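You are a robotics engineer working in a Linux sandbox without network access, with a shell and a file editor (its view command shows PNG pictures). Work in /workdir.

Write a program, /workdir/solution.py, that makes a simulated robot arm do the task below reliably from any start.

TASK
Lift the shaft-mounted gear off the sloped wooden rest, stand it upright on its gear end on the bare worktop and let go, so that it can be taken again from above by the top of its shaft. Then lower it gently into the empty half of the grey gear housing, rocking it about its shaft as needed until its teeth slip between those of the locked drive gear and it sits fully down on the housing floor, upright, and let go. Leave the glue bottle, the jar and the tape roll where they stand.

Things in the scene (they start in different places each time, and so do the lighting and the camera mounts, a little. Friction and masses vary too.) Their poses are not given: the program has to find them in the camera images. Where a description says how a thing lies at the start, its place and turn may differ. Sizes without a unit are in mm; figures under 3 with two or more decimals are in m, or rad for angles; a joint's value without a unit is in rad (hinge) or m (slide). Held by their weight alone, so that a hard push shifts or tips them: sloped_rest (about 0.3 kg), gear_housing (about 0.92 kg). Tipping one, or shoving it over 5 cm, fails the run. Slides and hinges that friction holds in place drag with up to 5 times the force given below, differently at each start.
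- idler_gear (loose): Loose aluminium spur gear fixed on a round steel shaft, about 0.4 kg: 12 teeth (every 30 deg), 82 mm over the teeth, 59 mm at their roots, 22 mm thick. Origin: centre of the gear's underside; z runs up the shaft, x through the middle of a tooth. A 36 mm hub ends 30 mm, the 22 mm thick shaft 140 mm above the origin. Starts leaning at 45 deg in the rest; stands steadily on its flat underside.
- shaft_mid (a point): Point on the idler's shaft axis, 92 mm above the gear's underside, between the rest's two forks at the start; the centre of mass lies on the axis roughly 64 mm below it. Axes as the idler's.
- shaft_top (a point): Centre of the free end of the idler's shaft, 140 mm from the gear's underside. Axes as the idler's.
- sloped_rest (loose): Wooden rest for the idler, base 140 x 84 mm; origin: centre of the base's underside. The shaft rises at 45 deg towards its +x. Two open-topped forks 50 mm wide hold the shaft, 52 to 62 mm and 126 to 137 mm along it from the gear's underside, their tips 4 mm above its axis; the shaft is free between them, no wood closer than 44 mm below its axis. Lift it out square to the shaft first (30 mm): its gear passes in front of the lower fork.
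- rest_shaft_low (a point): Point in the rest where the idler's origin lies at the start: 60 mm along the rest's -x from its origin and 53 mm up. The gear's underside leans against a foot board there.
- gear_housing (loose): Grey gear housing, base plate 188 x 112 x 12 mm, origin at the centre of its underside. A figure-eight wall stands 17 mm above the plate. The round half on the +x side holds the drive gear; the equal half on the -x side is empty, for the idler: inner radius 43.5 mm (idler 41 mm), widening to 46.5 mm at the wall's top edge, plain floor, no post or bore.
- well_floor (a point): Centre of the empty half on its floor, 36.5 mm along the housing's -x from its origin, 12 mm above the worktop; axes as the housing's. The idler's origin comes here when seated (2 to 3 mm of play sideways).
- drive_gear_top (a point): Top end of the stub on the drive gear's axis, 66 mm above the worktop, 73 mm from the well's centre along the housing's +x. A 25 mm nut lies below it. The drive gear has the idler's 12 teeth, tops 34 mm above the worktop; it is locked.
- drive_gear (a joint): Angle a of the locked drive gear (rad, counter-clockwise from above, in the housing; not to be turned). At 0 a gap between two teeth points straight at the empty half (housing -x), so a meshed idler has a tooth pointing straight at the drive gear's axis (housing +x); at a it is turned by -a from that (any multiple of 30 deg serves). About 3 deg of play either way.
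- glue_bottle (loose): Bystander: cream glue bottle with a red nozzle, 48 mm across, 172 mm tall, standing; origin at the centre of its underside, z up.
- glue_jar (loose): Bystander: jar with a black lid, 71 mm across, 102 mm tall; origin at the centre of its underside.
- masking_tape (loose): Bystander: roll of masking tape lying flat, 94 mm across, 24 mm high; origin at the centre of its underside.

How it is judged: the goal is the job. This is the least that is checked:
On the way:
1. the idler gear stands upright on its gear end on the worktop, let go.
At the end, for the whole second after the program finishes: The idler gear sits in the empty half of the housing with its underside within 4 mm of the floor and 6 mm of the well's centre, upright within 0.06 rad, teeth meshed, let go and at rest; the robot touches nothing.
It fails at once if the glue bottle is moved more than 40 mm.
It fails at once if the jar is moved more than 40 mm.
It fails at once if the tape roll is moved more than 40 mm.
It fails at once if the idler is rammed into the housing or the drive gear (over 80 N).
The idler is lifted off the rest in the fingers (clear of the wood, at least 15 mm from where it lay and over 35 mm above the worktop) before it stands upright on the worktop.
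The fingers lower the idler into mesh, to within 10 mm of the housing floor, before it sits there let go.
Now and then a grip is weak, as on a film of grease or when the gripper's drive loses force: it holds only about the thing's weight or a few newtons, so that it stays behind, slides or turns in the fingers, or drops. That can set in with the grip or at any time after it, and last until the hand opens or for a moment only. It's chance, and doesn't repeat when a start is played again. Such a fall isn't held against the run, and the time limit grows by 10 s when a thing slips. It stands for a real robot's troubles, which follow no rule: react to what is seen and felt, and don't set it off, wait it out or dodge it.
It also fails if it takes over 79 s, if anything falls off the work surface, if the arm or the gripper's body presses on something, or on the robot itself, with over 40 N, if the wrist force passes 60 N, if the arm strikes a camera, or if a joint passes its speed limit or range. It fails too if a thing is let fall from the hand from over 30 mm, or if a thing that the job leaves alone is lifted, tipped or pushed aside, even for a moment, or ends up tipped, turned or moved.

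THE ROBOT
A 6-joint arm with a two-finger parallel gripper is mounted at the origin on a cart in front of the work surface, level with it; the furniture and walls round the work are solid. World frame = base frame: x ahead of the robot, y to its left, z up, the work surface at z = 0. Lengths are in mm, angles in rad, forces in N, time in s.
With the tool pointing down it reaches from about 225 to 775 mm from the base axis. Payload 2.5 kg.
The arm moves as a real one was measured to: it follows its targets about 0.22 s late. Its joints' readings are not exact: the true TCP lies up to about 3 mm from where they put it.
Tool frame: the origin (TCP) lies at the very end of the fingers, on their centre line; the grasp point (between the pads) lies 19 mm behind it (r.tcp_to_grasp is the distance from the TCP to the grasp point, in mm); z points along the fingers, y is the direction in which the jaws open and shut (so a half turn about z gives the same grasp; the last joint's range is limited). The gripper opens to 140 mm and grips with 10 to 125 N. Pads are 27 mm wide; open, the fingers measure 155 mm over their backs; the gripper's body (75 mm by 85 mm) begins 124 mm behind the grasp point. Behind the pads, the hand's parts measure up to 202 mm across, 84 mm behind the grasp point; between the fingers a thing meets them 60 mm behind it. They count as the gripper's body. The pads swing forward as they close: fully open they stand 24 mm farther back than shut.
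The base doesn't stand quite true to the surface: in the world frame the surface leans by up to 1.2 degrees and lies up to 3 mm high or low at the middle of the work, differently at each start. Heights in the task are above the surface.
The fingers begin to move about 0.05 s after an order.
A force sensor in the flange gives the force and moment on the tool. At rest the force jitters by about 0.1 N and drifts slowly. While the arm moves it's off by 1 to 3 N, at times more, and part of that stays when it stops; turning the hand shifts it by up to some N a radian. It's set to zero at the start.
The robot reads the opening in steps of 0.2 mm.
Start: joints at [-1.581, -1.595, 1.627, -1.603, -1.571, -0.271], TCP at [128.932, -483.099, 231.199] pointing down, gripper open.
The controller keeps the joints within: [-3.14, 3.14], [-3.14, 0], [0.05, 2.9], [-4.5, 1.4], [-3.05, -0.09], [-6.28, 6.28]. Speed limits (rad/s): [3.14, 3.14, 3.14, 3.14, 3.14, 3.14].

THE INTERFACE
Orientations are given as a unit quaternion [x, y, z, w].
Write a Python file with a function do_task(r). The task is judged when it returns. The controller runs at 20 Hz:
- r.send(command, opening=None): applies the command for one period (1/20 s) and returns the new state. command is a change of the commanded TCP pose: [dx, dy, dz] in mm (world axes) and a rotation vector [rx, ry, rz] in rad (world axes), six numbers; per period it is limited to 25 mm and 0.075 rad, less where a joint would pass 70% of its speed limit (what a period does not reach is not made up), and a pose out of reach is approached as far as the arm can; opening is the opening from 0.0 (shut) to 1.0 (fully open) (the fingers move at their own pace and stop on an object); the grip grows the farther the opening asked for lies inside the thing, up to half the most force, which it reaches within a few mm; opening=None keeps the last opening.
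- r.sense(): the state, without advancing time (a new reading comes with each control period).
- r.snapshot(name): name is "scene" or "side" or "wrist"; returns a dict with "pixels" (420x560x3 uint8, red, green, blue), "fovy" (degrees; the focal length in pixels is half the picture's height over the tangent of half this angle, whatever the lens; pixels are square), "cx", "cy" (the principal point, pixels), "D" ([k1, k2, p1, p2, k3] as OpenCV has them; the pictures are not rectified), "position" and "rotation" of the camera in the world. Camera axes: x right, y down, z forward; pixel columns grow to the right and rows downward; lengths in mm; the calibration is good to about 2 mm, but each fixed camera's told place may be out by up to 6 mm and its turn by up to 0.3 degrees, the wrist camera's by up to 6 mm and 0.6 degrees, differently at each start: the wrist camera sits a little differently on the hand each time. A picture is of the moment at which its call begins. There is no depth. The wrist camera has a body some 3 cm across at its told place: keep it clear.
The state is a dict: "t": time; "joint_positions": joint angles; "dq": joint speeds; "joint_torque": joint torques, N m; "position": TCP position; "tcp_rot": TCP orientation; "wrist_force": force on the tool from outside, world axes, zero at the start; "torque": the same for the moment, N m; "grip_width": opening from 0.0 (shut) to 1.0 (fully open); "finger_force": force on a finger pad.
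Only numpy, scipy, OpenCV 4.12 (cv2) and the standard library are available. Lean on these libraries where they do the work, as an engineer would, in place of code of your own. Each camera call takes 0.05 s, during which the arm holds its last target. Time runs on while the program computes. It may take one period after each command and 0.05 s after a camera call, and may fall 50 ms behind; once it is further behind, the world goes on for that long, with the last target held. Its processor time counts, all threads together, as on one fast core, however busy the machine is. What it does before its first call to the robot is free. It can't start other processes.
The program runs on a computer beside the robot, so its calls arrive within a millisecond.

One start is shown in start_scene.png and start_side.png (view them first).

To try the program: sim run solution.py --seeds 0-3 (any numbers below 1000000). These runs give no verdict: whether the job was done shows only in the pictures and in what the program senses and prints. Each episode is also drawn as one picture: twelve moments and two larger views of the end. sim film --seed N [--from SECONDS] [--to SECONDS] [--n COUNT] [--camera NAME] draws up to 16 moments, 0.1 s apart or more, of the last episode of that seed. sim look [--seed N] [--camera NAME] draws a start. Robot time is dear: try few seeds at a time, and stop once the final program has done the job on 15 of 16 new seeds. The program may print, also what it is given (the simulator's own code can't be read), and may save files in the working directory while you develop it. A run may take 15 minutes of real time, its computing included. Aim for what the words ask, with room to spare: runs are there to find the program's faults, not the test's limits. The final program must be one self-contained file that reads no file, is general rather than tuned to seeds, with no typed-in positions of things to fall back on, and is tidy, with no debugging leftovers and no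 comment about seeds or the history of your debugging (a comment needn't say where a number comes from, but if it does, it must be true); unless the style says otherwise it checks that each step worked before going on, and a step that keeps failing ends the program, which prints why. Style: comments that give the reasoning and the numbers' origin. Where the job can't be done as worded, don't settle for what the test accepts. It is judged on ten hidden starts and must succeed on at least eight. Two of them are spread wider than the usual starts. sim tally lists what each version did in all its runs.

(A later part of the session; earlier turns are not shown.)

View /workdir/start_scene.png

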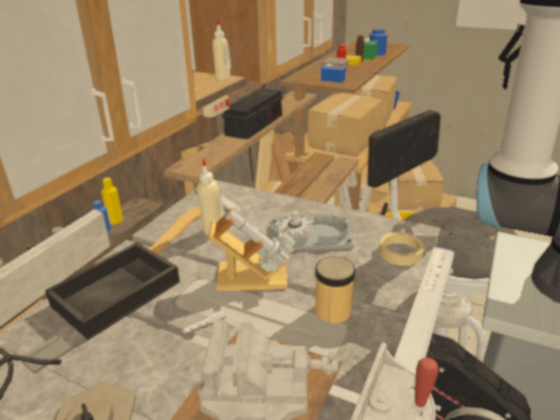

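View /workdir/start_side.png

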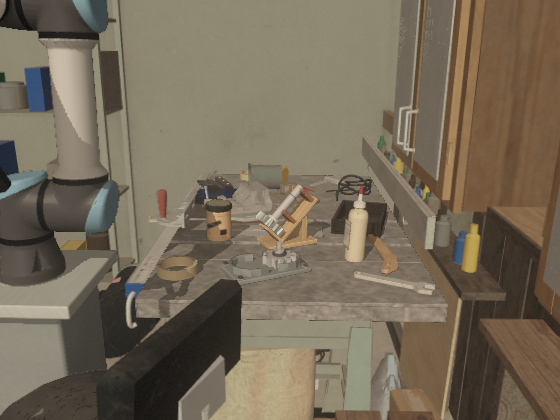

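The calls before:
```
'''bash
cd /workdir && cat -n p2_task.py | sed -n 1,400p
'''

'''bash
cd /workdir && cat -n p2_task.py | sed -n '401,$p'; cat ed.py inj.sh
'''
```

```text
     1	
     2	
     3	def colour_score(view, frames):
     4	    """For idlers at these poses: the share of cold pixels within their outline less that outside."""
     5	    evidence = (view.cold - 0.5) * view.valid  # what is hidden counts neither way
     6	    origin, axis = frames[:, None, :3, 3], frames[:, None, :3, 2]
     7	    centre = origin + GEAR_H / 2 * axis
     8	    sight = centre - view.frame[:3, 3]
     9	    sight /= np.linalg.norm(sight, axis=2, keepdims=True)
    10	    # Square to the line of sight: 'side' runs across the shaft and 'ahead' along its image.
    11	    side = np.cross(sight, axis) + 1e-9
    12	    sine = np.linalg.norm(side, axis=2, keepdims=True)
    13	    side /= sine
    14	    ahead, cosine = np.cross(side, sight), np.abs((sight * axis).sum(2, keepdims=True))
    15	
    16	    def share(points):
    17	        return view.sample(evidence, view.project(points)).mean(1)
    18	
    19	    def outline(radius, margin, angles):
    20	        across, along = np.sin(angles)[:, None], np.cos(angles)[:, None]
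    21	        return centre + (radius + margin) * across * side + ahead * (
    22	            (radius * cosine + margin) * along + GEAR_H / 2 * sine * np.sign(along))
    23	
    24	    angles = np.radians(np.arange(7, 360, 15))
    25	    beside_gear = angles[np.cos(angles) < 0.8]  # the shaft crosses the outline elsewhere
    26	    gear = share(outline(ROOT_R, 0, angles)) - share(outline(TIP_R, 4, beside_gear))
    27	    shaft = share(origin + axis * np.arange(40, 137, 8)[:, None])
    28	    past_end = share(origin + SHAFT_TOP * axis + ahead * (SHAFT_R * cosine + [[4], [8], [12]]))
    29	    return 0.7 * gear + 0.4 * shaft - 0.2 * past_end
    30	
    31	
    32	def groove_score(view, frame):
    33	    """1 if a dark line crosses the shaft within 2 pixels of where its groove should be."""
    34	    facing = azimuth(apply(inv(frame), view.frame[:3, 3])) + np.array([-0.3, 0, 0.3])
    35	    points = np.c_[GROOVE_R * np.cos(facing), GROOVE_R * np.sin(facing), np.full(3, GROOVE_Z)]
    36	    uv = view.project(apply(frame, points))
    37	    along = view.project(apply(frame, points + UP)) - uv
    38	    per_mm = np.linalg.norm(along, axis=1).mean()
    39	    line = uv[:, None] + along[:, None] / per_mm * np.arange(-5, 5.1, 0.5)[:, None]
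    40	    light = view.sample(view.light, line).mean(0)
    41	    dips = np.minimum(light[:-12], light[12:]) - light[6:-6]
    42	    return np.clip((dips.max() - 0.03) / 0.1, 0, 1) * view.sample(view.valid, line[:, [0, -1]]).mean()
    43	
    44	
    45	def quality(views, idler):
    46	    """Edges, colour and groove together: under 0.2 for a wrong pose, about 0.7 for the true one."""
    47	    return support(views, idler) + np.mean([0.3 * colour_score(view, idler.frame[None])[0]
    48	                                            + 0.15 * groove_score(view, idler.frame) for view in views])
    49	
    50	
    51	def fit_idler(views, guess, sideways=10.0, height=10.0, tilt=0.15):
    52	    """Measure the idler near a guess that may be off by the given amounts."""
    53	    idler = Body(IDLER, Link(pose(guess[:3, 3]), [sideways, sideways, height] + [FIXED] * 3),
    54	                 Link(pose(rotvec=rotvec_of(guess)), [FIXED] * 3 + [tilt, tilt, FREE_TURN]))
    55	    fit(views, [idler], (6, 4, 3))
    56	    find_teeth(views, idler)
    57	    fit(views, [idler], (3, 2, 1.5, 1.5))
    58	    return idler
    59	
    60	
    61	def find_fallen(volume, allowed):
    62	    """Likely poses of the idler, from upright to lying, searched from its gear and its shaft."""
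    63	    turns = [yaw(a) @ pitch(tilt) for tilt in np.radians(np.arange(0, 123, 8.7))  # 9 deg apart
    64	             for a in np.linspace(0, 2 * np.pi, int(40 * np.sin(tilt)) + 1, endpoint=False)]
    65	    anchors = GRID_XY[allowed][:, None] + np.outer(np.arange(12, 170, CELL), UP)
    66	    core, *rest = idler_terms(volume)
    67	    guesses = []
    68	    for along in (0, 90):
    69	        terms = [core] + [(colour, points - along * UP, weight) for colour, points, weight in rest]
    70	        guesses += [frame @ pose(-(along + GEAR_H / 2) * UP)
    71	                    for frame, _ in volume.search(terms, anchors, turns, 2)]
    72	    return guesses
    73	
    74	
    75	# ------------------------------------------------------------------ the arm
    76	PERIOD = 0.05
    77	STROKE = 140.0
    78	OPEN = 60.0  # 19 mm to spare on each side of the shaft
    79	DOWN = pose(rotvec=(np.pi, 0, 0))  # tool pointing down with its camera towards +x
    80	CAMERA = np.array([79.0, -13.0, -225.0])  # the wrist camera's told place in the tool frame
    81	# Link lengths, fitted to the robot's own joint and TCP readings.
    82	SHOULDER_Z, UPPER_ARM, FOREARM, WRIST_SIDE, WRIST_AHEAD, TOOL = 163, 425, 392, 134, 100, 343.9
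    83	
    84	
    85	def solve_arm(hands):
    86	    """Joints 1 to 6 (elbow up, joint 6 within +-pi) and wrist points; NaN if out of reach."""
    87	    hands = np.reshape(hands, (-1, 4, 4))
    88	    x, y, z, tcp = (hands[:, :3, k] for k in range(4))
    89	    wrist = tcp - TOOL * z
    90	    with np.errstate(invalid="ignore"):
    91	        q1 = azimuth(wrist.T) - np.arcsin(WRIST_SIDE / np.hypot(wrist[:, 0], wrist[:, 1]))
    92	        out = np.c_[np.cos(q1), np.sin(q1), 0 * q1]
    93	        side = np.cross(UP, out)
    94	        q5 = -np.arccos((z * side).sum(1))
    95	        ahead = np.cross(z, side) / -np.sin(q5)[:, None]
    96	        knuckle = wrist - WRIST_AHEAD * ahead
    97	        far, high = (knuckle * out).sum(1), knuckle[:, 2] - SHOULDER_Z
    98	        q3 = np.arccos((far ** 2 + high ** 2 - UPPER_ARM ** 2 - FOREARM ** 2)
    99	                       / (2 * UPPER_ARM * FOREARM))
   100	    q2 = -np.arctan2(high, far) - np.arctan2(FOREARM * np.sin(q3), UPPER_ARM + FOREARM * np.cos(q3))
   101	    q4 = -np.pi / 2 - np.arctan2(ahead[:, 2], (ahead * out).sum(1)) - q2 - q3
   102	    q6 = np.arctan2(-(side * x).sum(1), -(side * y).sum(1))
   103	    return np.c_[q1, q2, q3, q4, q5, q6], np.stack([wrist, knuckle, knuckle - WRIST_SIDE * side], 1)
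   104	
   105	
   106	def comfortable(hands):
   107	    """Within reach, off the joints' limits, and with the camera clear of the forearm's end."""
   108	    q, wrists = solve_arm(hands)
   109	    camera = hands[:, :3, :3] @ CAMERA + hands[:, :3, 3]
   110	    forearm_end = np.linspace(wrists[:, 1], wrists[:, 2], 5)
   111	    return ((q[:, 2] > 0.35) & (q[:, 2] < 2.6) & (q[:, 1] > -2.35) & (q[:, 1] < -0.2)
   112	            & (q[:, 3] > -3.5) & (q[:, 3] < 0.2) & (np.abs(q[:, 4] + np.pi / 2) < 1.1)
   113	            & (np.linalg.norm(forearm_end - camera, axis=2).min(0) > 95))
   114	
   115	
   116	def hand_points(opening):
   117	    """Points over the hand's surface in the tool frame: pads, linkage, body and camera."""
   118	    half = opening / 2
   119	    knuckles = 65 + 0.26 * opening  # 101 when fully open
   120	    layers = [(0, 14, half + 8), (-22, 14, half + 12), (-45, 14, half + 16), (-65, 18, half + 32),
   121	              (-85, 18, knuckles), (-105, 20, knuckles), (-143, 40, 65), (-190, 40, 45),
   122	              (-244, 40, 45)]
   123	    return np.vstack([lattice([-x, x], [-y, y] if z > -60 else np.linspace(-y, y, 5), [z])
   124	                      for z, x, y in layers] + [CAMERA + lattice(*[[-20, 20]] * 3)])
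   125	
   126	
   127	IDLER_POINTS = np.vstack([ring(TIP_R, (0, GEAR_H), 16), ring(20, (0, GEAR_H), 6),
   128	                          ring(SHAFT_R, np.linspace(HUB_TOP, SHAFT_TOP, 12), 6)])
   129	
   130	
   131	def blend(start, end, shares, long_way=False):
   132	    """Poses on the straight line between two, turning about the vertical one way or the other."""
   133	    quat = Rotation.from_matrix(end[:3, :3] @ start[:3, :3].T).as_quat()
   134	    turn = wrap(2 * np.arctan2(quat[2], quat[3]))
   135	    turn -= long_way * np.copysign(2 * np.pi, turn)
   136	    tilt = Slerp([0, 1], Rotation.from_matrix([start[:3, :3], (yaw(-turn) @ end)[:3, :3]]))
   137	    hands = np.tile(np.eye(4), (len(shares), 1, 1))
   138	    hands[:, :3, :3] = (Rotation.from_rotvec(np.outer(shares, turn * UP)) * tilt(shares)).as_matrix()
   139	    hands[:, :3, 3] = start[:3, 3] + np.outer(shares, end[:3, 3] - start[:3, 3])
   140	    return hands
   141	
   142	
   143	class Arm:
   144	    """Guarded motion and the gripper. 'target' is the pose commanded so far."""
   145	
   146	    def __init__(self, robot):
   147	        self.robot = robot
   148	        self.state = robot.sense()
   149	        self.target = self.hand
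   150	        self.opening = STROKE
   151	        self.holding = False
   152	
   153	    @property
   154	    def hand(self):
   155	        return quat_pose(self.state["position"], self.state["tcp_rot"])
   156	
   157	    @property
   158	    def force(self):
   159	        return np.array(self.state["wrist_force"])
   160	
   161	    @property
   162	    def twist(self):
   163	        """Moment about the vertical, N m."""
   164	        return self.state["torque"][2]
   165	
   166	    @property
   167	    def width(self):
   168	        return self.state["grip_width"] * STROKE
   169	
   170	    def step(self, target):
   171	        change = np.r_[target[:3, 3] - self.target[:3, 3], rotvec_of(target @ inv(self.target))]
   172	        self.state = self.robot.send(change, self.opening / STROKE)
   173	        self.target = target
   174	        if self.holding and self.width < SHAFT_R:
   175	            self.holding = False
   176	            self.halt()
   177	            raise Setback("the idler slipped out of the fingers")
   178	
   179	    def halt(self):
   180	        """Stop short: the arm trails its target, so take the target back to the arm."""
   181	        for _ in range(4):
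   182	            here = self.hand
   183	            gap = max(np.linalg.norm(here[:3, 3] - self.target[:3, 3]) / 24,
   184	                      np.linalg.norm(rotvec_of(here @ inv(self.target))) / 0.07, 1)
   185	            self.step(blend(self.target, here, [1 / gap])[0])
   186	            if gap == 1:
   187	                return
   188	
   189	    def wait(self, seconds):
   190	        for _ in range(round(seconds / PERIOD)):
   191	            self.step(self.target)
   192	
   193	    def settle(self, within=0.5):
   194	        for _ in range(14):
   195	            lag = inv(self.hand) @ self.target
   196	            if np.linalg.norm(lag[:3, 3]) + 200 * np.linalg.norm(rotvec_of(lag)) < within:
   197	                return
   198	            self.step(self.target)
   199	
   200	    def joints_along(self, hands):
   201	        q = np.unwrap(solve_arm(hands)[0], axis=0)
   202	        q[:, 5] += 2 * np.pi * np.round((self.state["joint_positions"][5] - q[0, 5]) / (2 * np.pi))
   203	        return q
   204	
   205	    def follow(self, hands, speed, turn_speed=1.3, limit=12.0):
   206	        """Move through the poses with eased ends; stops with a Jolt if the force jumps."""
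   207	        turns = Rotation.from_matrix(hands[:, :3, :3])
   208	        joint_steps = np.abs(np.diff(self.joints_along(hands), axis=0)).max(1)
   209	        if np.isnan(joint_steps).any():
   210	            raise Setback("a pose is out of reach")
   211	        # The controller drops what would take a joint past 2.2 rad/s, so stay under that.
   212	        times = np.r_[0, np.cumsum(np.max([
   213	            np.linalg.norm(np.diff(hands[:, :3, 3], axis=0), axis=1) / speed,
   214	            (turns[1:] * turns[:-1].inv()).magnitude() / turn_speed, joint_steps / 1.9], 0) + 1e-6)]
   215	        pace = np.convolve(np.ones(int(times[-1] / PERIOD) + 1), np.ones(5))
   216	        moments = np.minimum(np.cumsum(pace) / pace.sum(), 1) * times[-1]
   217	        places = np.transpose([np.interp(moments, times, hands[:, k, 3]) for k in range(3)])
   218	        # The sensor's zero wanders as the hand turns, so compare with the recent past.
   219	        usual = self.force
   220	        for place, turn in zip(places, Slerp(times, turns)(moments).as_rotvec()):
   221	            self.step(pose(place, turn))
   222	            if np.linalg.norm(self.force - usual) > limit:
   223	                self.halt()
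   224	                raise Jolt("the hand met something on its way")
   225	            usual += 0.15 * (self.force - usual)
   226	
   227	    def move(self, goal, speed, limit=12.0):
   228	        self.follow(blend(self.target, goal, np.linspace(0, 1, 6)), speed, limit=limit)
   229	
   230	    def mean_force(self, count=3):
   231	        total = np.zeros(3)
   232	        for _ in range(count):
   233	            self.step(self.target)
   234	            total += self.force
   235	        return total / count
   236	
   237	    def lower(self, distance, speed, free, limit):
   238	        """Go down, yielding sideways, until pushed up by 'limit' more than 'free'."""
   239	        for _ in range(int(np.ceil(distance / (speed * PERIOD)))):
   240	            push = self.force - free
   241	            aside = 0.04 * (push - np.clip(push, -1.5, 1.5))[:2]  # under 1.5 N it is sensor noise
   242	            self.step(pose((*np.clip(aside, -0.4, 0.4), -speed * PERIOD)) @ self.target)
   243	            if (self.force - free)[2] > limit or np.linalg.norm(self.force - free) > 15:
   244	                self.halt()
   245	                return True
   246	        return False
   247	
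   248	    def grip(self):
   249	        """Close slowly and give way sideways, so as to centre on the shaft and not shove it."""
   250	        free = self.mean_force(2)
   251	        self.opening = 2 * SHAFT_R + 10
   252	        self.wait(0.1)
   253	        while self.opening > 2 * SHAFT_R - 8:
   254	            self.opening -= 2.0
   255	            push = (self.force - free) @ self.target[:3, 1]
   256	            self.step(self.target @ pose((0, np.clip(0.05 * push, -0.4, 0.4), 0)))
   257	        self.opening = 0.0
   258	        self.wait(0.15)
   259	        if not 16 < self.width < 25:  # a full grip squeezes the pads by 3 mm
   260	            raise Setback(f"the fingers closed to {self.width:.0f} mm, not on the shaft")
   261	        self.holding = True
   262	
   263	    def release(self, opening=OPEN):
   264	        self.holding = False
   265	        self.opening = opening
   266	        self.wait(0.3)
   267	
   268	
   269	# ------------------------------------------------------------------ what is in the way
   270	class Terrain:
   271	    """Height of the obstacles over each grid cell, and paths that clear them."""
   272	
   273	    def __init__(self, table, heights):
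   274	        self.to_table, self.heights = inv(table), heights
   275	
   276	    def gaps(self, points, margin):
   277	        """Height of world points above the obstacles, which are widened by 'margin'."""
   278	        size = 2 * round(margin / CELL) + 1
   279	        heights = cv2.dilate(self.heights, cv2.getStructuringElement(cv2.MORPH_ELLIPSE, (size, size)))
   280	        points = apply(self.to_table, np.nan_to_num(points))
   281	        cells = np.rint((points - GRID_ORIGIN) / CELL).astype(int)
   282	        return points[..., 2] - heights[np.clip(cells[..., 0], 0, GRID_SHAPE[0] - 1),
   283	                                        np.clip(cells[..., 1], 0, GRID_SHAPE[1] - 1)]
   284	
   285	    def clearance(self, hands, points, margin=16):
   286	        """For each pose, the least height of the tool's points and the wrist above obstacles."""
   287	        wrist = self.gaps(solve_arm(hands)[1], 64) - 60  # the wrist joints as 60 mm balls
   288	        return np.minimum(self.gaps(apply(hands, points), margin).min(1), wrist.min(1))
   289	
   290	    def lift_over(self, hands, points, room):
   291	        """The path raised just enough to keep 'room' over all obstacles, rising early."""
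   292	        need = np.maximum(room - self.clearance(hands, points), 0)
   293	        need = ndimage.maximum_filter1d(need, 5, mode="nearest") if need.max() > 2 else need
   294	        lift = np.minimum(np.maximum.accumulate(need), np.maximum.accumulate(need[::-1])[::-1])
   295	        # Ramps in place of steps spare the arm the corners.
   296	        count = np.arange(len(lift))
   297	        slope = max(lift.max() / 8, 1)
   298	        lift = (lift[None] - slope * np.abs(count[:, None] - count[None])).max(1)
   299	        raised = hands.copy()
   300	        raised[:, 2, 3] += lift
   301	        return np.concatenate([hands[:1], raised, hands[-1:]])
   302	
   303	
   304	# ------------------------------------------------------------------ the job
   305	ON_TABLE = [FREE, FREE, FIXED, FIXED, FIXED, FREE_TURN]
   306	SURE = 0.35  # quality above which an idler's pose is believed
   307	TOP_GRIP = 110.0  # the pads then cover the shaft's top 49 mm
   308	HOVER = TEETH_TOP + 12
   309	MAX_SLANT = np.radians(62)  # any flatter and the camera comes too near the bench
   310	LOOK_BACK = 70.0  # how far before a grasp the hand stops to look
   311	# TCP and camera side for the first pictures: they cover the grid, and because they face
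   312	# opposite ways the camera's mounting error shows as a disagreement between them.
   313	SURVEY = [((520, -10, 320), 0.0), ((550, 290, 320), -1.4), ((610, 100, 320), -3.0)]
   314	
   315	
   316	def shaft_grasp(idler, along, slant, beyond, roll=0.0):
   317	    """Hand pose on a leaning shaft: 'slant' off its axis, the camera on the gear's side."""
   318	    level = pose(idler[:3, 3]) @ yaw(azimuth(idler[:3, 2])) @ pitch(lean(idler))
   319	    return level @ yaw(roll) @ pose(along * UP, (0, np.pi - slant, 0)) @ pose(beyond * UP)
   320	
   321	
   322	def back_off(hand, distance):
   323	    return hand @ pose(-distance * UP)
   324	
   325	
   326	class Job:
   327	    def __init__(self, robot):
   328	        self.robot, self.arm = robot, Arm(robot)
   329	        # The told mount may be out by 6 mm and 0.6 deg; the worktop by 3 mm and 1.2 deg.
   330	        self.mount = Link(sigma=[3.5] * 3 + [0.008] * 3)
   331	        middle = GRID_XY.mean((0, 1))
   332	        self.table_links = [Link(pose(middle), [FIXED, FIXED, 2, 0.012, 0.012, FIXED]),
   333	                            Link(pose(-middle))]
   334	        self.idler = None  # its pose in the world, when it is known and not held
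   335	        self.held = None  # its pose in the hand
   336	        self.stood = False
   337	        self.rest = self.housing = self.drive = None
   338	        self.bare = self.first_views = self.neutral = None
   339	        self.bystanders = {}
   340	
   341	    @property
   342	    def table(self):
   343	        return compose(self.table_links)
   344	
   345	    @property
   346	    def well(self):
   347	        """The idler's pose when seated: a gap of the drive gear faces it at a = 0."""
   348	        housing = self.housing.frame
   349	        a = azimuth((inv(housing) @ self.drive.frame)[:3, 0]) - PITCH / 2
   350	        return housing @ pose((-HALF_SPAN, 0, FLOOR_Z)) @ yaw(-a)
   351	
   352	    # ---- looking
   353	    def look(self):
   354	        self.arm.settle(1.5)
   355	        return View(self.robot.snapshot("wrist"), self.mount, self.arm.hand, self.neutral)
   356	
   357	    def overview(self, order):
   358	        """The wrist views from the survey poses, and the fixed cameras' views."""
   359	        shots = {}
   360	        for k in order:
   361	            place, heading = SURVEY[k]
   362	            self.travel(pose(place) @ yaw(heading) @ DOWN)
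   363	            self.arm.settle(4)
   364	            shots[k] = self.robot.snapshot("wrist")
   365	            if k == 0:  # always at this pose, so that the arm's shadow falls the same way
   366	                fixed = [self.robot.snapshot(name) for name in ("scene", "side")]
   367	        return [View(shots[k], self.mount) for k in sorted(shots)], [View(shot) for shot in fixed]
   368	
   369	    def survey(self):
   370	        """Find everything on the bench, and calibrate the wrist camera on the way."""
   371	        views, fixed = self.overview((0, 1, 2))
   372	        self.first_views = views + fixed
   373	        self.neutral = np.mean([view.neutral for view in views], 0)
   374	        table = self.table_links[0]
   375	        calibrate(views, self.mount, table)
   376	        self.bare = bare_worktop(views, self.table)
   377	        # The grain tells the lean best; the things on the bench only refine the rest.
   378	        self.table_links[0] = Link(table.value, [FIXED, FIXED, 2, 0.002, 0.002, FIXED])
   379	        volume = Volume(views + fixed, self.table)
   380	        (rest, rest_score), (plate, plate_score) = find_rest(volume), find_plate(volume)
   381	        if min(rest_score, plate_score) < 0.55:
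   382	            raise Failure("the idler in its rest or the housing is not to be seen")
   383	        self.rest = Link(rest, ON_TABLE)
   384	        idler = Body(IDLER, *self.table_links, self.rest,
   385	                     Link(IDLER_IN_REST, [0.5, 0.5, 0.5, 0.01, 0.01, FREE_TURN]))
   386	        for view in views:  # the joints' reading errors differ from pose to pose
   387	            view.links.append(Link(sigma=[0.7] * 3 + [0.0012] * 3))
   388	        self.place_housing(views, plate, idler)
   389	        find_teeth(views, idler)
   390	        fit(views, [self.housing, self.drive, idler], (3, 2, 2, 1.5, 1.5))
   391	        if support(views, self.drive) < 0.2 or quality(views, idler) < SURE:
   392	            raise Failure("the gears' teeth cannot be made out")
   393	        self.idler = idler.frame
   394	        for link in (self.mount, *self.table_links):
   395	            link.freeze()
   396	
   397	        for name, (xy, score) in find_bystanders(volume, self.bare, self.heights() == 0).items():
   398	            if score < 0.55:
   399	                raise Failure(f"the {name} is not to be seen")
   400	            self.bystanders[name] = xy
```

```text
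   401	
   402	    def place_housing(self, views, plate, *also):
   403	        """Fit the plate, then see at which of its ends the drive gear's teeth are."""
   404	        self.housing = Body(HOUSING, *self.table_links, Link(plate, ON_TABLE))
   405	        fit(views, [self.housing, *also], (5, 4, 3, 2))
   406	        drives = [Body(DRIVE, *self.table_links,
   407	                       Link(self.housing.links[-1].value @ yaw(flip), ON_TABLE),
   408	                       Link(pose((HALF_SPAN, 0, 0)), [FIXED] * 5 + [FREE_TURN]))
   409	                  for flip in (0, np.pi)]
   410	        for drive in drives:
   411	            find_teeth(views, drive)
   412	        self.drive = max(drives, key=lambda drive: supports(views, drive, NUDGES).max())
   413	        self.housing.links[-1] = self.drive.links[-2]
   414	
   415	    def locate(self):
   416	        """Repeat the survey and find the idler, in any pose, in what has changed."""
   417	        arm = self.arm
   418	        arm.release()
   419	        arm.move(pose(max(230 - arm.target[2, 3], 0) * UP) @ back_off(arm.target, 30), 200)
   420	        arm.opening = STROKE
   421	        views, fixed = self.overview((0, 1, 2) if arm.target[0, 0] > 0 else (2, 1, 0))
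   422	        # The falling idler may have shoved the housing.
   423	        fit(views, [self.housing, self.drive], (8, 6, 4, 2, 1.5))
   424	        if support(views, self.drive) < 0.2:
   425	            self.place_housing(views, find_plate(Volume(views, self.table))[0])
   426	        bodies = [fit_idler(views, self.table @ self.rest.value @ IDLER_IN_REST)]
   427	        if quality(views, bodies[0]) < 1.5 * SURE:
   428	            for view, first in zip(views + fixed, self.first_views):
   429	                view.keep_changes(first)
   430	            near_bench = ndimage.distance_transform_edt(~self.bare) * CELL < 90
   431	            guesses = find_fallen(Volume(views + fixed, self.table), near_bench)
   432	            guesses = [self.table @ guess for guess in guesses] + [self.well]
   433	            bodies += [fit_idler(views, guess) for guess in guesses]
   434	        best = max(bodies, key=lambda body: quality(views, body))
   435	        best = max(best, fit_idler(views, best.frame), key=lambda b: quality(views, b))
   436	        if quality(views, best) < 0.7 * SURE:
   437	            raise Setback("the idler is not to be seen")
   438	        self.idler = self.at_rest(best.frame)
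   439	
   440	    def at_rest(self, idler):
   441	        """Correct a measured height: upright and near the worktop or the floor, it is on it."""
   442	        in_well = (inv(self.well) @ idler)[:3, 3]
   443	        gap = in_well[2] if np.hypot(*in_well[:2]) < 6 else (inv(self.table) @ idler)[2, 3]
   444	        return pose(-gap * UP) @ idler if lean(idler) < 0.06 and abs(gap) < 9 else idler
   445	
   446	    def check_grip(self, view):
   447	        """Measure the idler in the hand. True if it has slid or turned there."""
   448	        before, hand = self.held, view.hand
   449	        # Between flat pads it can slide, and turn about the jaws' axis and its own.
   450	        level = yaw(azimuth(inv(before)[:3, 1]) - np.pi / 2)
   451	        from_above = before[2, 2] < -0.98
   452	
   453	        def measure(guess, reach, slide=4.0, swing=0.04):
   454	            body = Body(IDLER, Link(hand), Link(guess @ level, [3, 0.7, slide, 0.004, swing, FIXED]),
   455	                        Link(inv(level), [FIXED] * 5 + [0.1]))
   456	            if reach > 3:
   457	                fit([view], [body], (reach, 4, 3))
   458	            find_teeth([view], body)
   459	            fit([view], [body], (3, 2, 1.5, 1.5))
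   460	            return body
   461	
   462	        # Seen along its shaft, its distance is poorly told by its size; the groove shows a slide.
   463	        bodies = [measure(before, 3, 0.1, 0.003) if from_above else measure(before, 3)]
   464	        if (support([view], bodies[0]) < (0.15 if from_above else 0.3)
   465	                or groove_score(view, bodies[0].frame) < 0.5):
   466	            # A plain slide is looked for by edges, which also works above the cold housing.
   467	            slides = np.array([pose(-d * UP) for d in np.arange(-24, 61, 2.0)])
   468	            scores = supports([view], Body(IDLER, Link(hand @ before)), slides)
   469	            bodies.append(measure(before @ slides[np.argmax(scores)], 3))
   470	            # Its weight swings it towards hanging straight down; that is looked for by colour.
   471	            pads = pose(-self.robot.tcp_to_grasp * UP)
   472	            up, axis = hand[2, :3], before[:3, 2]
   473	            hanging = wrap(np.arctan2(up[0], up[2]) - np.arctan2(axis[0], axis[2]))
   474	            swings = np.array([pads @ pose((x, 0, 0)) @ pitch(a) @ inv(pads) @ before
   475	                               for a in np.arange(min(hanging, 0) - 0.4, max(hanging, 0) + 0.4, 0.03)
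   476	                               for x in (-8, 0, 8)])
   477	            guesses = (swings[:, None] @ slides[10::2]).reshape(-1, 4, 4)
   478	            scores = colour_score(view, hand @ guesses)
   479	            for _ in range(3):
   480	                guess = guesses[np.argmax(scores)]
   481	                bodies.append(measure(guess, 5))
   482	                scores[np.linalg.norm(guesses[:, :3, 3] - guess[:3, 3], axis=1) < 12] = -1
   483	        # The farther a pose lies from the last, the better it has to be.
   484	        moves = np.linalg.norm([(inv(hand) @ body.frame - before)[:3, 3] for body in bodies], axis=1)
   485	        marks = [quality([view], body) for body in bodies] - np.minimum(0.008 * moves, 0.08)
   486	        if max(marks) > SURE:
   487	            self.held = inv(hand) @ bodies[np.argmax(marks)].frame
   488	        change = inv(before) @ self.held
   489	        return np.linalg.norm(change[:3, 3]) > 7 or lean(change) > 0.07
   490	
   491	    # ---- planning
   492	    def heights(self, idler=None):
   493	        """Obstacle heights over the grid, with the idler's if its pose is given."""
   494	        x, y = apply(inv(self.rest.value), GRID_XY).transpose(2, 0, 1)[:2]
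   495	        # The rest from the side: the sloping board 44 mm under the shaft, and three peaks
   496	        # with 45 degree flanks, which are the foot board and the tips of the two forks.
   497	        wood = np.max([np.minimum(x + 51, 120), 53 - np.abs(x + 60),
   498	                       (100 - np.abs(x + 19)) * (x > -30), (153 - np.abs(x - 34)) * (x > 23)], 0)
   499	        layers = [np.where(np.abs(y) < 34, wood, 12) * ((np.abs(x - 3) < 75) & (np.abs(y) < 43))]
   500	        x, y = apply(inv(self.housing.links[-1].value), GRID_XY).transpose(2, 0, 1)[:2]
   501	        from_well, from_drive = np.hypot(x + HALF_SPAN, y), np.hypot(x - HALF_SPAN, y)
   502	        layers += [BOLT_Z * ((np.abs(x) < PLATE_X) & (np.abs(y) < PLATE_Y)),
   503	                   WALL_TOP * ((from_well > 42) & (from_well < 56)),
   504	                   TEETH_TOP * (from_drive < 56), STUB_TOP * (from_drive < 13)]
   505	        for name, xy in self.bystanders.items():
   506	            radius, height = BYSTANDERS[name]  # their places are good to a few mm only
   507	            layers.append(height * (np.linalg.norm(GRID_XY[..., :2] - xy, axis=2) < radius + 6))
   508	        heights = np.max(layers, 0).astype(np.float32)
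   509	        if idler is not None:
   510	            points = apply(inv(self.table) @ idler, IDLER_POINTS)
   511	            cells = np.rint((points - GRID_ORIGIN) / CELL).astype(int)[:, :2]
   512	            np.maximum.at(heights, tuple(np.clip(cells, 0, np.array(GRID_SHAPE[:2]) - 1).T), points[:, 2])
   513	        return heights
   514	
   515	    def travel(self, goal, limit=12.0):
   516	        """Go to a pose over whatever is in between; a load is carried as low as is safe."""
   517	        arm = self.arm
   518	        points = hand_points(2 * SHAFT_R if arm.holding else arm.opening)
   519	        if arm.holding:
   520	            points = np.vstack([points, apply(self.held, IDLER_POINTS)])
   521	        for long_way in (False, True):
   522	            path = blend(arm.target, goal, np.linspace(0, 1, 41), long_way)
   523	            if self.housing:  # before that, the hand keeps to the survey's height
   524	                # Where it is not bare, small tools may be lying.
   525	                heights = np.maximum(self.heights(self.idler), 16 * ~self.bare, dtype=np.float32)
   526	                path = Terrain(self.table, heights).lift_over(path, points, 12)
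   527	            q = arm.joints_along(path)
   528	            if np.abs(q[:, 5]).max() < 6.0 and q[:, 2].max() < 2.75:
   529	                return arm.follow(path, *((180, 1.1) if arm.holding else (380, 1.4)), limit)
   530	        raise Setback("no path within the arm's reach")
   531	
   532	    def room(self):
   533	        """For each cell, the radius of the bare worktop round it."""
   534	        return ndimage.distance_transform_edt(self.bare & (self.heights() == 0)) * CELL
   535	
   536	    def choose_place(self, start):
   537	        """The best cells to stand the idler on, with their costs."""
   538	        heights, room = self.heights(), self.room()
   539	        # Well inside the bench's outline, in case it is dropped.
   540	        solid = ndimage.binary_opening(self.bare | (heights > 0), np.ones((9, 9)))
   541	        outline = cv2.convexHull(cv2.findNonZero(solid.astype(np.uint8)))
   542	        bench = cv2.fillConvexPoly(np.zeros(solid.shape, np.uint8), outline, 1)
   543	        inland = ndimage.distance_transform_edt(bench) * CELL
   544	        usable = room > TIP_R + 8
   545	        usable[1::2] = usable[:, 1::2] = False
   546	        if not usable.any():
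   547	            raise Failure("there is no bare worktop to stand the idler on")
   548	        places = GRID_XY[usable]
   549	        costs = -3 * np.minimum(room[usable], 70) - np.minimum(inland[usable], 150)
   550	        # Short ways there and on to the well, over low things and wide of the bystanders.
   551	        terrain = Terrain(np.eye(4), heights)
   552	        for end in (start, self.well[:3, 3]):
   553	            way = np.linspace(places, end * (1, 1, 0), 25)
   554	            toll = 0.2 - 0.006 * terrain.gaps(way, TIP_R).mean(0)
   555	            costs += toll * np.linalg.norm(way[-1] - way[0], axis=1)
   556	            for name, xy in self.bystanders.items():
   557	                gap = np.linalg.norm(way[..., :2] - xy, axis=2).min(0) - BYSTANDERS[name][0]
   558	                costs += 1.5 * np.maximum(TIP_R + 45 - gap, 0)
   559	        best = np.argsort(costs)[:160]
   560	        return places[best], costs[best]
   561	
   562	    def choose_stand(self):
   563	        """The idler's poses standing and on touching down, with room for the slanted hand."""
   564	        heights, table = self.heights(), self.table
   565	        idler = self.arm.target @ self.held
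   566	        places, costs = self.choose_place(idler[:3, 3])
   567	        # Stand it up by the shortest rotation, then try all turns about the vertical.
   568	        axis = np.cross(idler[:3, 2], table[:3, 2])
   569	        righting = pose(rotvec=axis / (np.linalg.norm(axis) + 1e-9) * lean(inv(table) @ idler))
   570	        upright = inv(table) @ righting @ idler
   571	        upright[:3, 3] = 0
   572	        # Held nearly square to its shaft, it is set on its rim and settles when let go:
   573	        # with its centre of mass 28 mm up it rights itself from as far as 55 degrees.
   574	        fingers = (upright @ inv(self.held))[:3, 2]
   575	        tip = max(np.arccos(np.clip(-fingers[2], -1, 1)) - MAX_SLANT, 0)
   576	        about = yaw(azimuth(fingers))
   577	        tipping = about @ pose((TIP_R, 0, 0)) @ pitch(tip) @ pose((-TIP_R, 0, 0)) @ inv(about)
   578	        leaning = tipping @ upright
   579	        turns = np.radians(np.arange(-160, 181, 20))
   580	        stands = np.array([table @ pose(p) for p in places])[:, None] @ [yaw(a) @ upright for a in turns]
   581	        hands = (stands @ inv(upright) @ leaning @ inv(self.held)).reshape(-1, 4, 4)
   582	        # Where the worktop was not seen there may be a vice or a tray.
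   583	        unknown = ndimage.binary_opening(~self.bare & (cv2.dilate(heights, np.ones((15, 15))) == 0),
   584	                                         np.ones((7, 7)))
   585	        terrain = Terrain(table, np.maximum(heights, 90 * unknown).astype(np.float32))
   586	        points = hand_points(OPEN)
   587	        clearance = terrain.clearance(hands, np.vstack([points, points - 50 * UP]))
   588	        # A clear line of sight from the camera to the gear's rim keeps the grip in view.
   589	        rim = self.held[:3, 3] + (TIP_R, 0, 0)
   590	        sight = terrain.clearance(hands, np.linspace(rim, CAMERA, 12)[3:], 8) > 0
   591	        next_turn = wrap(azimuth(hands[:, :3, 0].T) - azimuth(self.housing.frame[:3, 0]))
   592	        costs = ((costs[:, None] + 14 * np.abs(turns)).ravel() + 12 * np.abs(next_turn)
   593	                 - 2 * np.minimum(clearance, 35) - 60 * sight)
   594	        fits = comfortable(hands) & comfortable(back_off(hands, 50)) & (clearance > 10)
   595	        if not fits.any():
   596	            raise Failure("the hand has no room to stand the idler up")
   597	        best = np.argmin(np.where(fits, costs, np.inf))
   598	        return stands.reshape(-1, 4, 4)[best], hands[best] @ self.held
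   599	
   600	    def choose_grasp(self):
   601	        """Arguments of shaft_grasp and an opening for a fallen idler.
   602	
   603	        The nearer the hand is to the shaft's axis, the less it must slant to stand it up.
   604	        """
   605	        rolls = np.radians(np.arange(-180, 180, 15))
   606	        options = [(along, slant, self.robot.tcp_to_grasp - 1, roll) for roll in rolls
   607	                   for along in (62, 75, 90, 105, 120) for slant in np.radians(np.arange(5, 96, 10))]
   608	        hands = np.array([shaft_grasp(self.idler, *option) for option in options])
   609	        along, slant, _, _ = np.transpose(options)
   610	        # The shaft's end must stop short of the linkage, 60 mm behind the grasp point.
   611	        fits = ((SHAFT_TOP - along < 55) | (slant > 0.7)) & (hands[:, 2, 2] < -0.6)
   612	        fits &= comfortable(hands) & comfortable(back_off(hands, LOOK_BACK))
   613	        merit = (-4 * slant - 15 * np.maximum(slant - MAX_SLANT, 0) - 5 * hands[:, 2, 2] - 6 * np.abs(hands[:, 2, 1])
   614	                 + hands[:, :3, 0] @ self.arm.target[:3, 0] - 0.03 * np.abs(along - 85))
   615	        terrain = Terrain(self.table, self.heights())
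   616	        for opening, least in ((OPEN, 4), (40.0, 0), (34.0, -5)):
   617	            points = hand_points(opening)
   618	            swept = np.vstack([points, hand_points(2 * SHAFT_R), points - 35 * UP,
   619	                               points - LOOK_BACK * UP])
   620	            clearance = np.full(len(hands), -np.inf)
   621	            clearance[fits] = terrain.clearance(hands[fits], swept, 4)
   622	            if clearance.max() > least:
   623	                merit = np.where(clearance > least, merit + np.minimum(clearance, 9), -np.inf)
   624	                return options[np.argmax(merit)], opening
   625	        raise Failure("the idler lies where the hand cannot take it")
   626	
   627	    def top_grasp(self, heading):
   628	        level = self.idler @ yaw(-azimuth(self.idler[:3, 0]))
   629	        return level @ pose((TOP_GRIP - self.robot.tcp_to_grasp) * UP) @ yaw(heading) @ DOWN
   630	
   631	    def choose_heading(self):
   632	        """For the top grasp: the camera towards the drive gear unless something is in the way."""
   633	        headings = azimuth(self.housing.frame[:3, 0]) + np.radians([0, 30, -30, 60, -60, 90, -90])
   634	        hands = np.array([self.top_grasp(h) for h in headings])
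   635	        at_well = pose(self.well[:3, 3] - self.idler[:3, 3]) @ hands
   636	        terrain, points = Terrain(self.table, self.heights()), hand_points(OPEN)
   637	        clearance = np.minimum(terrain.clearance(hands, points), terrain.clearance(at_well, points))
   638	        return headings[np.argmax(np.minimum(clearance, 10))]
   639	
   640	    # ---- acting
   641	    def take(self, grasp, opening=OPEN):
   642	        """Look at the idler from just before the grasp, then move in and close."""
   643	        arm = self.arm
   644	        arm.opening = opening
   645	        self.travel(back_off(grasp(), LOOK_BACK))
   646	        view = self.look()
   647	        # One picture tells the height poorly, so that is mostly kept.
   648	        body = fit_idler([view], self.idler, sideways=5, height=0.5, tilt=0.02)
   649	        if quality([view], body) < SURE:
   650	            raise Setback("the idler is not where it was expected")
   651	        self.idler = body.frame
   652	        goal = grasp()
   653	        arm.follow(np.array([arm.target, back_off(goal, LOOK_BACK - 15), back_off(goal, 25)]), 140)
   654	        idler, self.idler = self.idler, None
   655	        arm.move(goal, 60, limit=10)
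   656	        arm.settle()
   657	        arm.grip()
   658	        # Closing puts the shaft's axis in the plane midway between the pads.
   659	        held = inv(arm.hand) @ idler
   660	        skew = np.cross(held[:3, 2], held[:3, 2] * (1, 0, 1))
   661	        self.held = pose(rotvec=skew) @ held
   662	        self.held[1, 3] = 0.0
   663	
   664	    def verify_grip(self):
   665	        view = self.look()
   666	        if self.check_grip(view):
   667	            raise Setback("the idler has moved in the fingers")
   668	        return view
   669	
   670	    def carry(self, goal):
   671	        """Travel with the idler, and look at the grip on arrival or when a jolt is felt.
   672	
   673	        A smooth carry stays within 3 N of its recent force; losing the weight is 4 N.
   674	        """
   675	        for limit in (3.6, 5.0, 12.0):
   676	            try:
   677	                self.travel(goal, limit)
   678	            except Jolt:
   679	                self.verify_grip()
   680	            else:
   681	                return self.verify_grip()
   682	        raise Setback("the idler keeps meeting something")
   683	
   684	    def out_of_rest(self):
   685	        """The direction square to the shaft, in which the gear passes the lower fork."""
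   686	        return -(self.table @ self.rest.value @ IDLER_IN_REST)[:3, 0]
   687	
   688	    def pick_up(self):
   689	        """Take the idler from the rest, or from wherever it fell, and lift it clear."""
   690	        arm = self.arm
   691	        idler = inv(self.table) @ self.idler
   692	        rest = pose(idler[:3, 3]) @ yaw(azimuth(idler[:3, 2])) @ pose(-IDLER_IN_REST[:3, 3])
   693	        if (abs(lean(idler) - np.pi / 4) < 0.1 and abs(rest[2, 3]) < 7
   694	                and np.linalg.norm((rest - self.rest.value)[:2, 3]) < 35):
   695	            rest[2, 3] = 0
   696	            self.rest = Link(rest)
   697	            # An upright hand at shaft_mid has about 7 mm to spare towards either fork.
   698	            self.take(lambda: shaft_grasp(self.idler, 92, np.pi / 4, self.robot.tcp_to_grasp))
   699	            # The first 3 mm go straight up, or the gear would drag the rest by its foot board.
   700	            way = [0 * UP, 3 * UP, 3 * UP + 30 * self.out_of_rest()]
   701	        else:
   702	            grasp, opening = self.choose_grasp()
   703	            self.take(lambda: shaft_grasp(self.idler, *grasp), opening)
   704	            way = [0 * UP, HOVER * UP]
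   705	        arm.follow(np.array([pose(shift) @ arm.target for shift in way]), 70, limit=20)
   706	        self.verify_grip()
   707	
   708	    def touch_down(self, distance):
   709	        """Lower until the idler's 4 N come off the hand, which even a weak grip shows."""
   710	        self.arm.settle(1.0)
   711	        return self.arm.lower(distance, 10, self.arm.mean_force(2), 3.0)
   712	
   713	    def let_go(self, idler):
   714	        self.arm.release()
   715	        self.stood = True
   716	        self.arm.move(back_off(self.arm.target, 50), 150)
   717	        self.idler = self.at_rest(idler)
   718	
   719	    def stand(self):
   720	        """Put the held idler upright on bare worktop and let go."""
   721	        stand, touchdown = self.choose_stand()
   722	        self.carry(pose(12 * UP) @ touchdown @ inv(self.held))
   723	        self.arm.move(pose(6 * UP) @ touchdown @ inv(self.held), 40)
   724	        if not self.touch_down(30):
   725	            self.verify_grip()
   726	            raise Setback("the idler does not touch the worktop")
   727	        self.let_go(stand)
   728	
   729	    def secure(self):
   730	        """After a slip in the fingers, get the idler down so that it can be taken afresh."""
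   731	        arm = self.arm
   732	        idler = inv(self.table) @ arm.target @ self.held
   733	        cell = np.argmin(np.linalg.norm(GRID_XY - idler[:3, 3], axis=2))
   734	        in_well = inv(self.well) @ arm.target @ self.held
   735	        over_well = self.stood and np.hypot(*in_well[:2, 3]) < 5 and lean(idler) < 0.1
   736	        gap = max((in_well if over_well else idler)[2, 3], 0)
   737	        lowered = pose(-gap * UP) @ arm.target
   738	        free = Terrain(self.table, self.heights()).clearance(lowered[None], hand_points(OPEN))[0] > 5
   739	        if over_well or (free and lean(idler) < 0.25 and self.room().flat[cell] > TIP_R):
   740	            if gap > 30:
   741	                arm.move(pose(25 * UP) @ lowered, 60, limit=5)
   742	            self.touch_down(min(gap, 30) + 6)  # nothing is felt if it has slid down already
   743	            self.check_grip(self.look())
   744	            return self.let_go(arm.hand @ self.held)
   745	        # It may be resting on something: see that it comes along before moving sideways.
   746	        x, y, _ = apply(inv(self.rest.value), idler[:3, 3])
   747	        hooked = -85 < x < 0 and abs(y) < 50 and idler[2, 3] < 100  # under the lower fork's tips
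   748	        arm.move(pose(20 * (self.out_of_rest() if hooked else UP)) @ arm.target, 70)
   749	        self.verify_grip()
   750	        self.stand()
   751	
   752	    def seat(self):
   753	        """Take the standing idler from above and lower it into mesh."""
   754	        arm = self.arm
   755	        heading = self.choose_heading()
   756	        self.take(lambda: self.top_grasp(heading))
   757	        start = inv(self.table) @ arm.target @ self.held
   758	        arm.move(pose(max(HOVER - start[2, 3], 20) * UP) @ arm.target, 90, limit=20)
   759	        self.verify_grip()
   760	
   761	        def over_well(height):
   762	            """The hand's pose with the idler in phase over the well, by the smallest turn."""
   763	            well = self.well
   764	            turn = azimuth((inv(well) @ arm.target @ self.held)[:3, 0])
   765	            return well @ pose(height * UP) @ yaw(turn - wrap(turn, PITCH)) @ inv(self.held)
   766	
   767	        # Idler and housing are measured in one picture, so the camera's errors cancel.
   768	        view = self.carry(over_well(HOVER - FLOOR_Z))
   769	        idler = Body(IDLER, Link(view.hand @ self.held))
   770	        fit([view], [self.housing, self.drive], (6, 4, 3), [idler])
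   771	        find_teeth([view], self.drive, [idler])
   772	        fit([view], [self.housing, self.drive], (2, 1.5, 1.5), [idler])
   773	        if support([view], self.drive, [idler]) < 0.15:
   774	            raise Setback("the drive gear is not where it was")
   775	        arm.move(over_well(TEETH_TOP - FLOOR_Z + 6), 40)
   776	        arm.settle()
   777	        self.mesh()
   778	        arm.release()
   779	        arm.move(pose(LOOK_BACK * UP) @ arm.target, 150)
   780	
   781	    def height_in_well(self):
   782	        return (inv(self.well) @ self.arm.hand @ self.held)[2, 3]
   783	
   784	    def mesh(self):
   785	        """Feel the way down to the floor, rocking ever wider where the idler sticks."""
   786	        arm = self.arm
   787	        free = arm.mean_force()
   788	        for limit, swing in ((3.5, 0.1), (6.0, 0.2), (6.0, PITCH / 2), (8.0, None)):
   789	            arm.lower(self.height_in_well() + 7, 12, free, limit)
   790	            self.verify_grip()
   791	            # Teeth or wall stop it 15 to 22 mm up; an unseen slide may add 7 mm to the height.
   792	            if self.height_in_well() < 10:
   793	                return
   794	            if swing:
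   795	                self.rock(swing, free)
   796	        raise Setback("the teeth do not mesh")
   797	
   798	    def rock(self, swing, free):
   799	        """Turn to and fro about the shaft under a load of 5 N, until the idler sinks."""
   800	        arm = self.arm
   801	        top, twist, rate = self.height_in_well(), arm.twist, 0.012
   802	        angle = 0.0
   803	        for goal in (swing, -swing, 0.0):
   804	            step = np.copysign(rate, goal - angle)
   805	            # A growing moment means flank on flank; more would turn the housing.
   806	            while abs(goal - angle) > rate and (twist - arm.twist) * np.sign(step) < 0.15:
   807	                # Yielding sideways too lets the wall's bevel centre the gear.
   808	                shift = np.clip(0.02 * (arm.force - free - 5 * UP), -0.3, 0.3)
   809	                arm.step(pose(shift) @ arm.target @ self.held @ yaw(step) @ inv(self.held))
   810	                angle += step
   811	                if self.height_in_well() < top - 1.5:
   812	                    return arm.halt()
   813	
   814	    def verify_seat(self):
   815	        """Look from above whether the idler sits upright and fully down in the well."""
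   816	        view = self.look()
   817	        body = fit_idler([view], self.well, sideways=3, height=4, tilt=0.015)
   818	        fit([view], [self.housing, self.drive], (3, 2, 1.5), [body])
   819	        off = inv(self.well) @ body.frame
   820	        # From one picture its height is good to about 6 mm; unmeshed it would be 17 mm up.
   821	        if not (quality([view], body) > 0.7 * SURE and np.hypot(*off[:2, 3]) < 5
   822	                and abs(off[2, 3]) < 11 and lean(off) < 0.06):
   823	            raise Setback("the idler does not sit in the well")
   824	
   825	    def advance(self):
   826	        """Do the step that the idler's present state calls for. True when the job is done."""
   827	        if self.arm.holding:
   828	            self.secure()
   829	        elif self.idler is None:
   830	            self.locate()
   831	        elif self.stood and lean(self.idler) < 0.45:
   832	            self.seat()
   833	            self.verify_seat()
   834	            return True
   835	        else:
   836	            self.pick_up()
   837	            self.stand()
   838	        return False
   839	
   840	    def run(self):
   841	        self.survey()
   842	        for _ in range(8):
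   843	            try:
   844	                while not self.advance():
   845	                    pass
   846	                return
   847	            except Setback as setback:
   848	                print(f"{self.arm.state['t']:.1f} s: {setback}")
   849	                self.idler = None
   850	        raise Failure("too many setbacks")
   851	
   852	
   853	def do_task(r):
   854	    try:
   855	        Job(r).run()
   856	        print("the idler sits in mesh")
   857	    except (Failure, Setback) as failure:
   858	        print(f"stopped: {failure}")
class F:
    def __init__(s,n): s.n=n;s.s=open(n).read()
    def rep(s,a,b):
        assert a in s.s,a
        s.s=s.s.replace(a,b)
    def cut(s,a,b,new):
        i=s.s.index(a);j=s.s.index(b,i);s.s=s.s[:i]+new+s.s[j:]
    def save(s): open(s.n,'w').write(s.s)
# usage: inj.sh seed "slip(...)"
sed "s|^#FAULT|$2|" dev.py > inj.py; sim run inj.py --seeds $1 | sed 's/ cpu [0-9.]*//'
```

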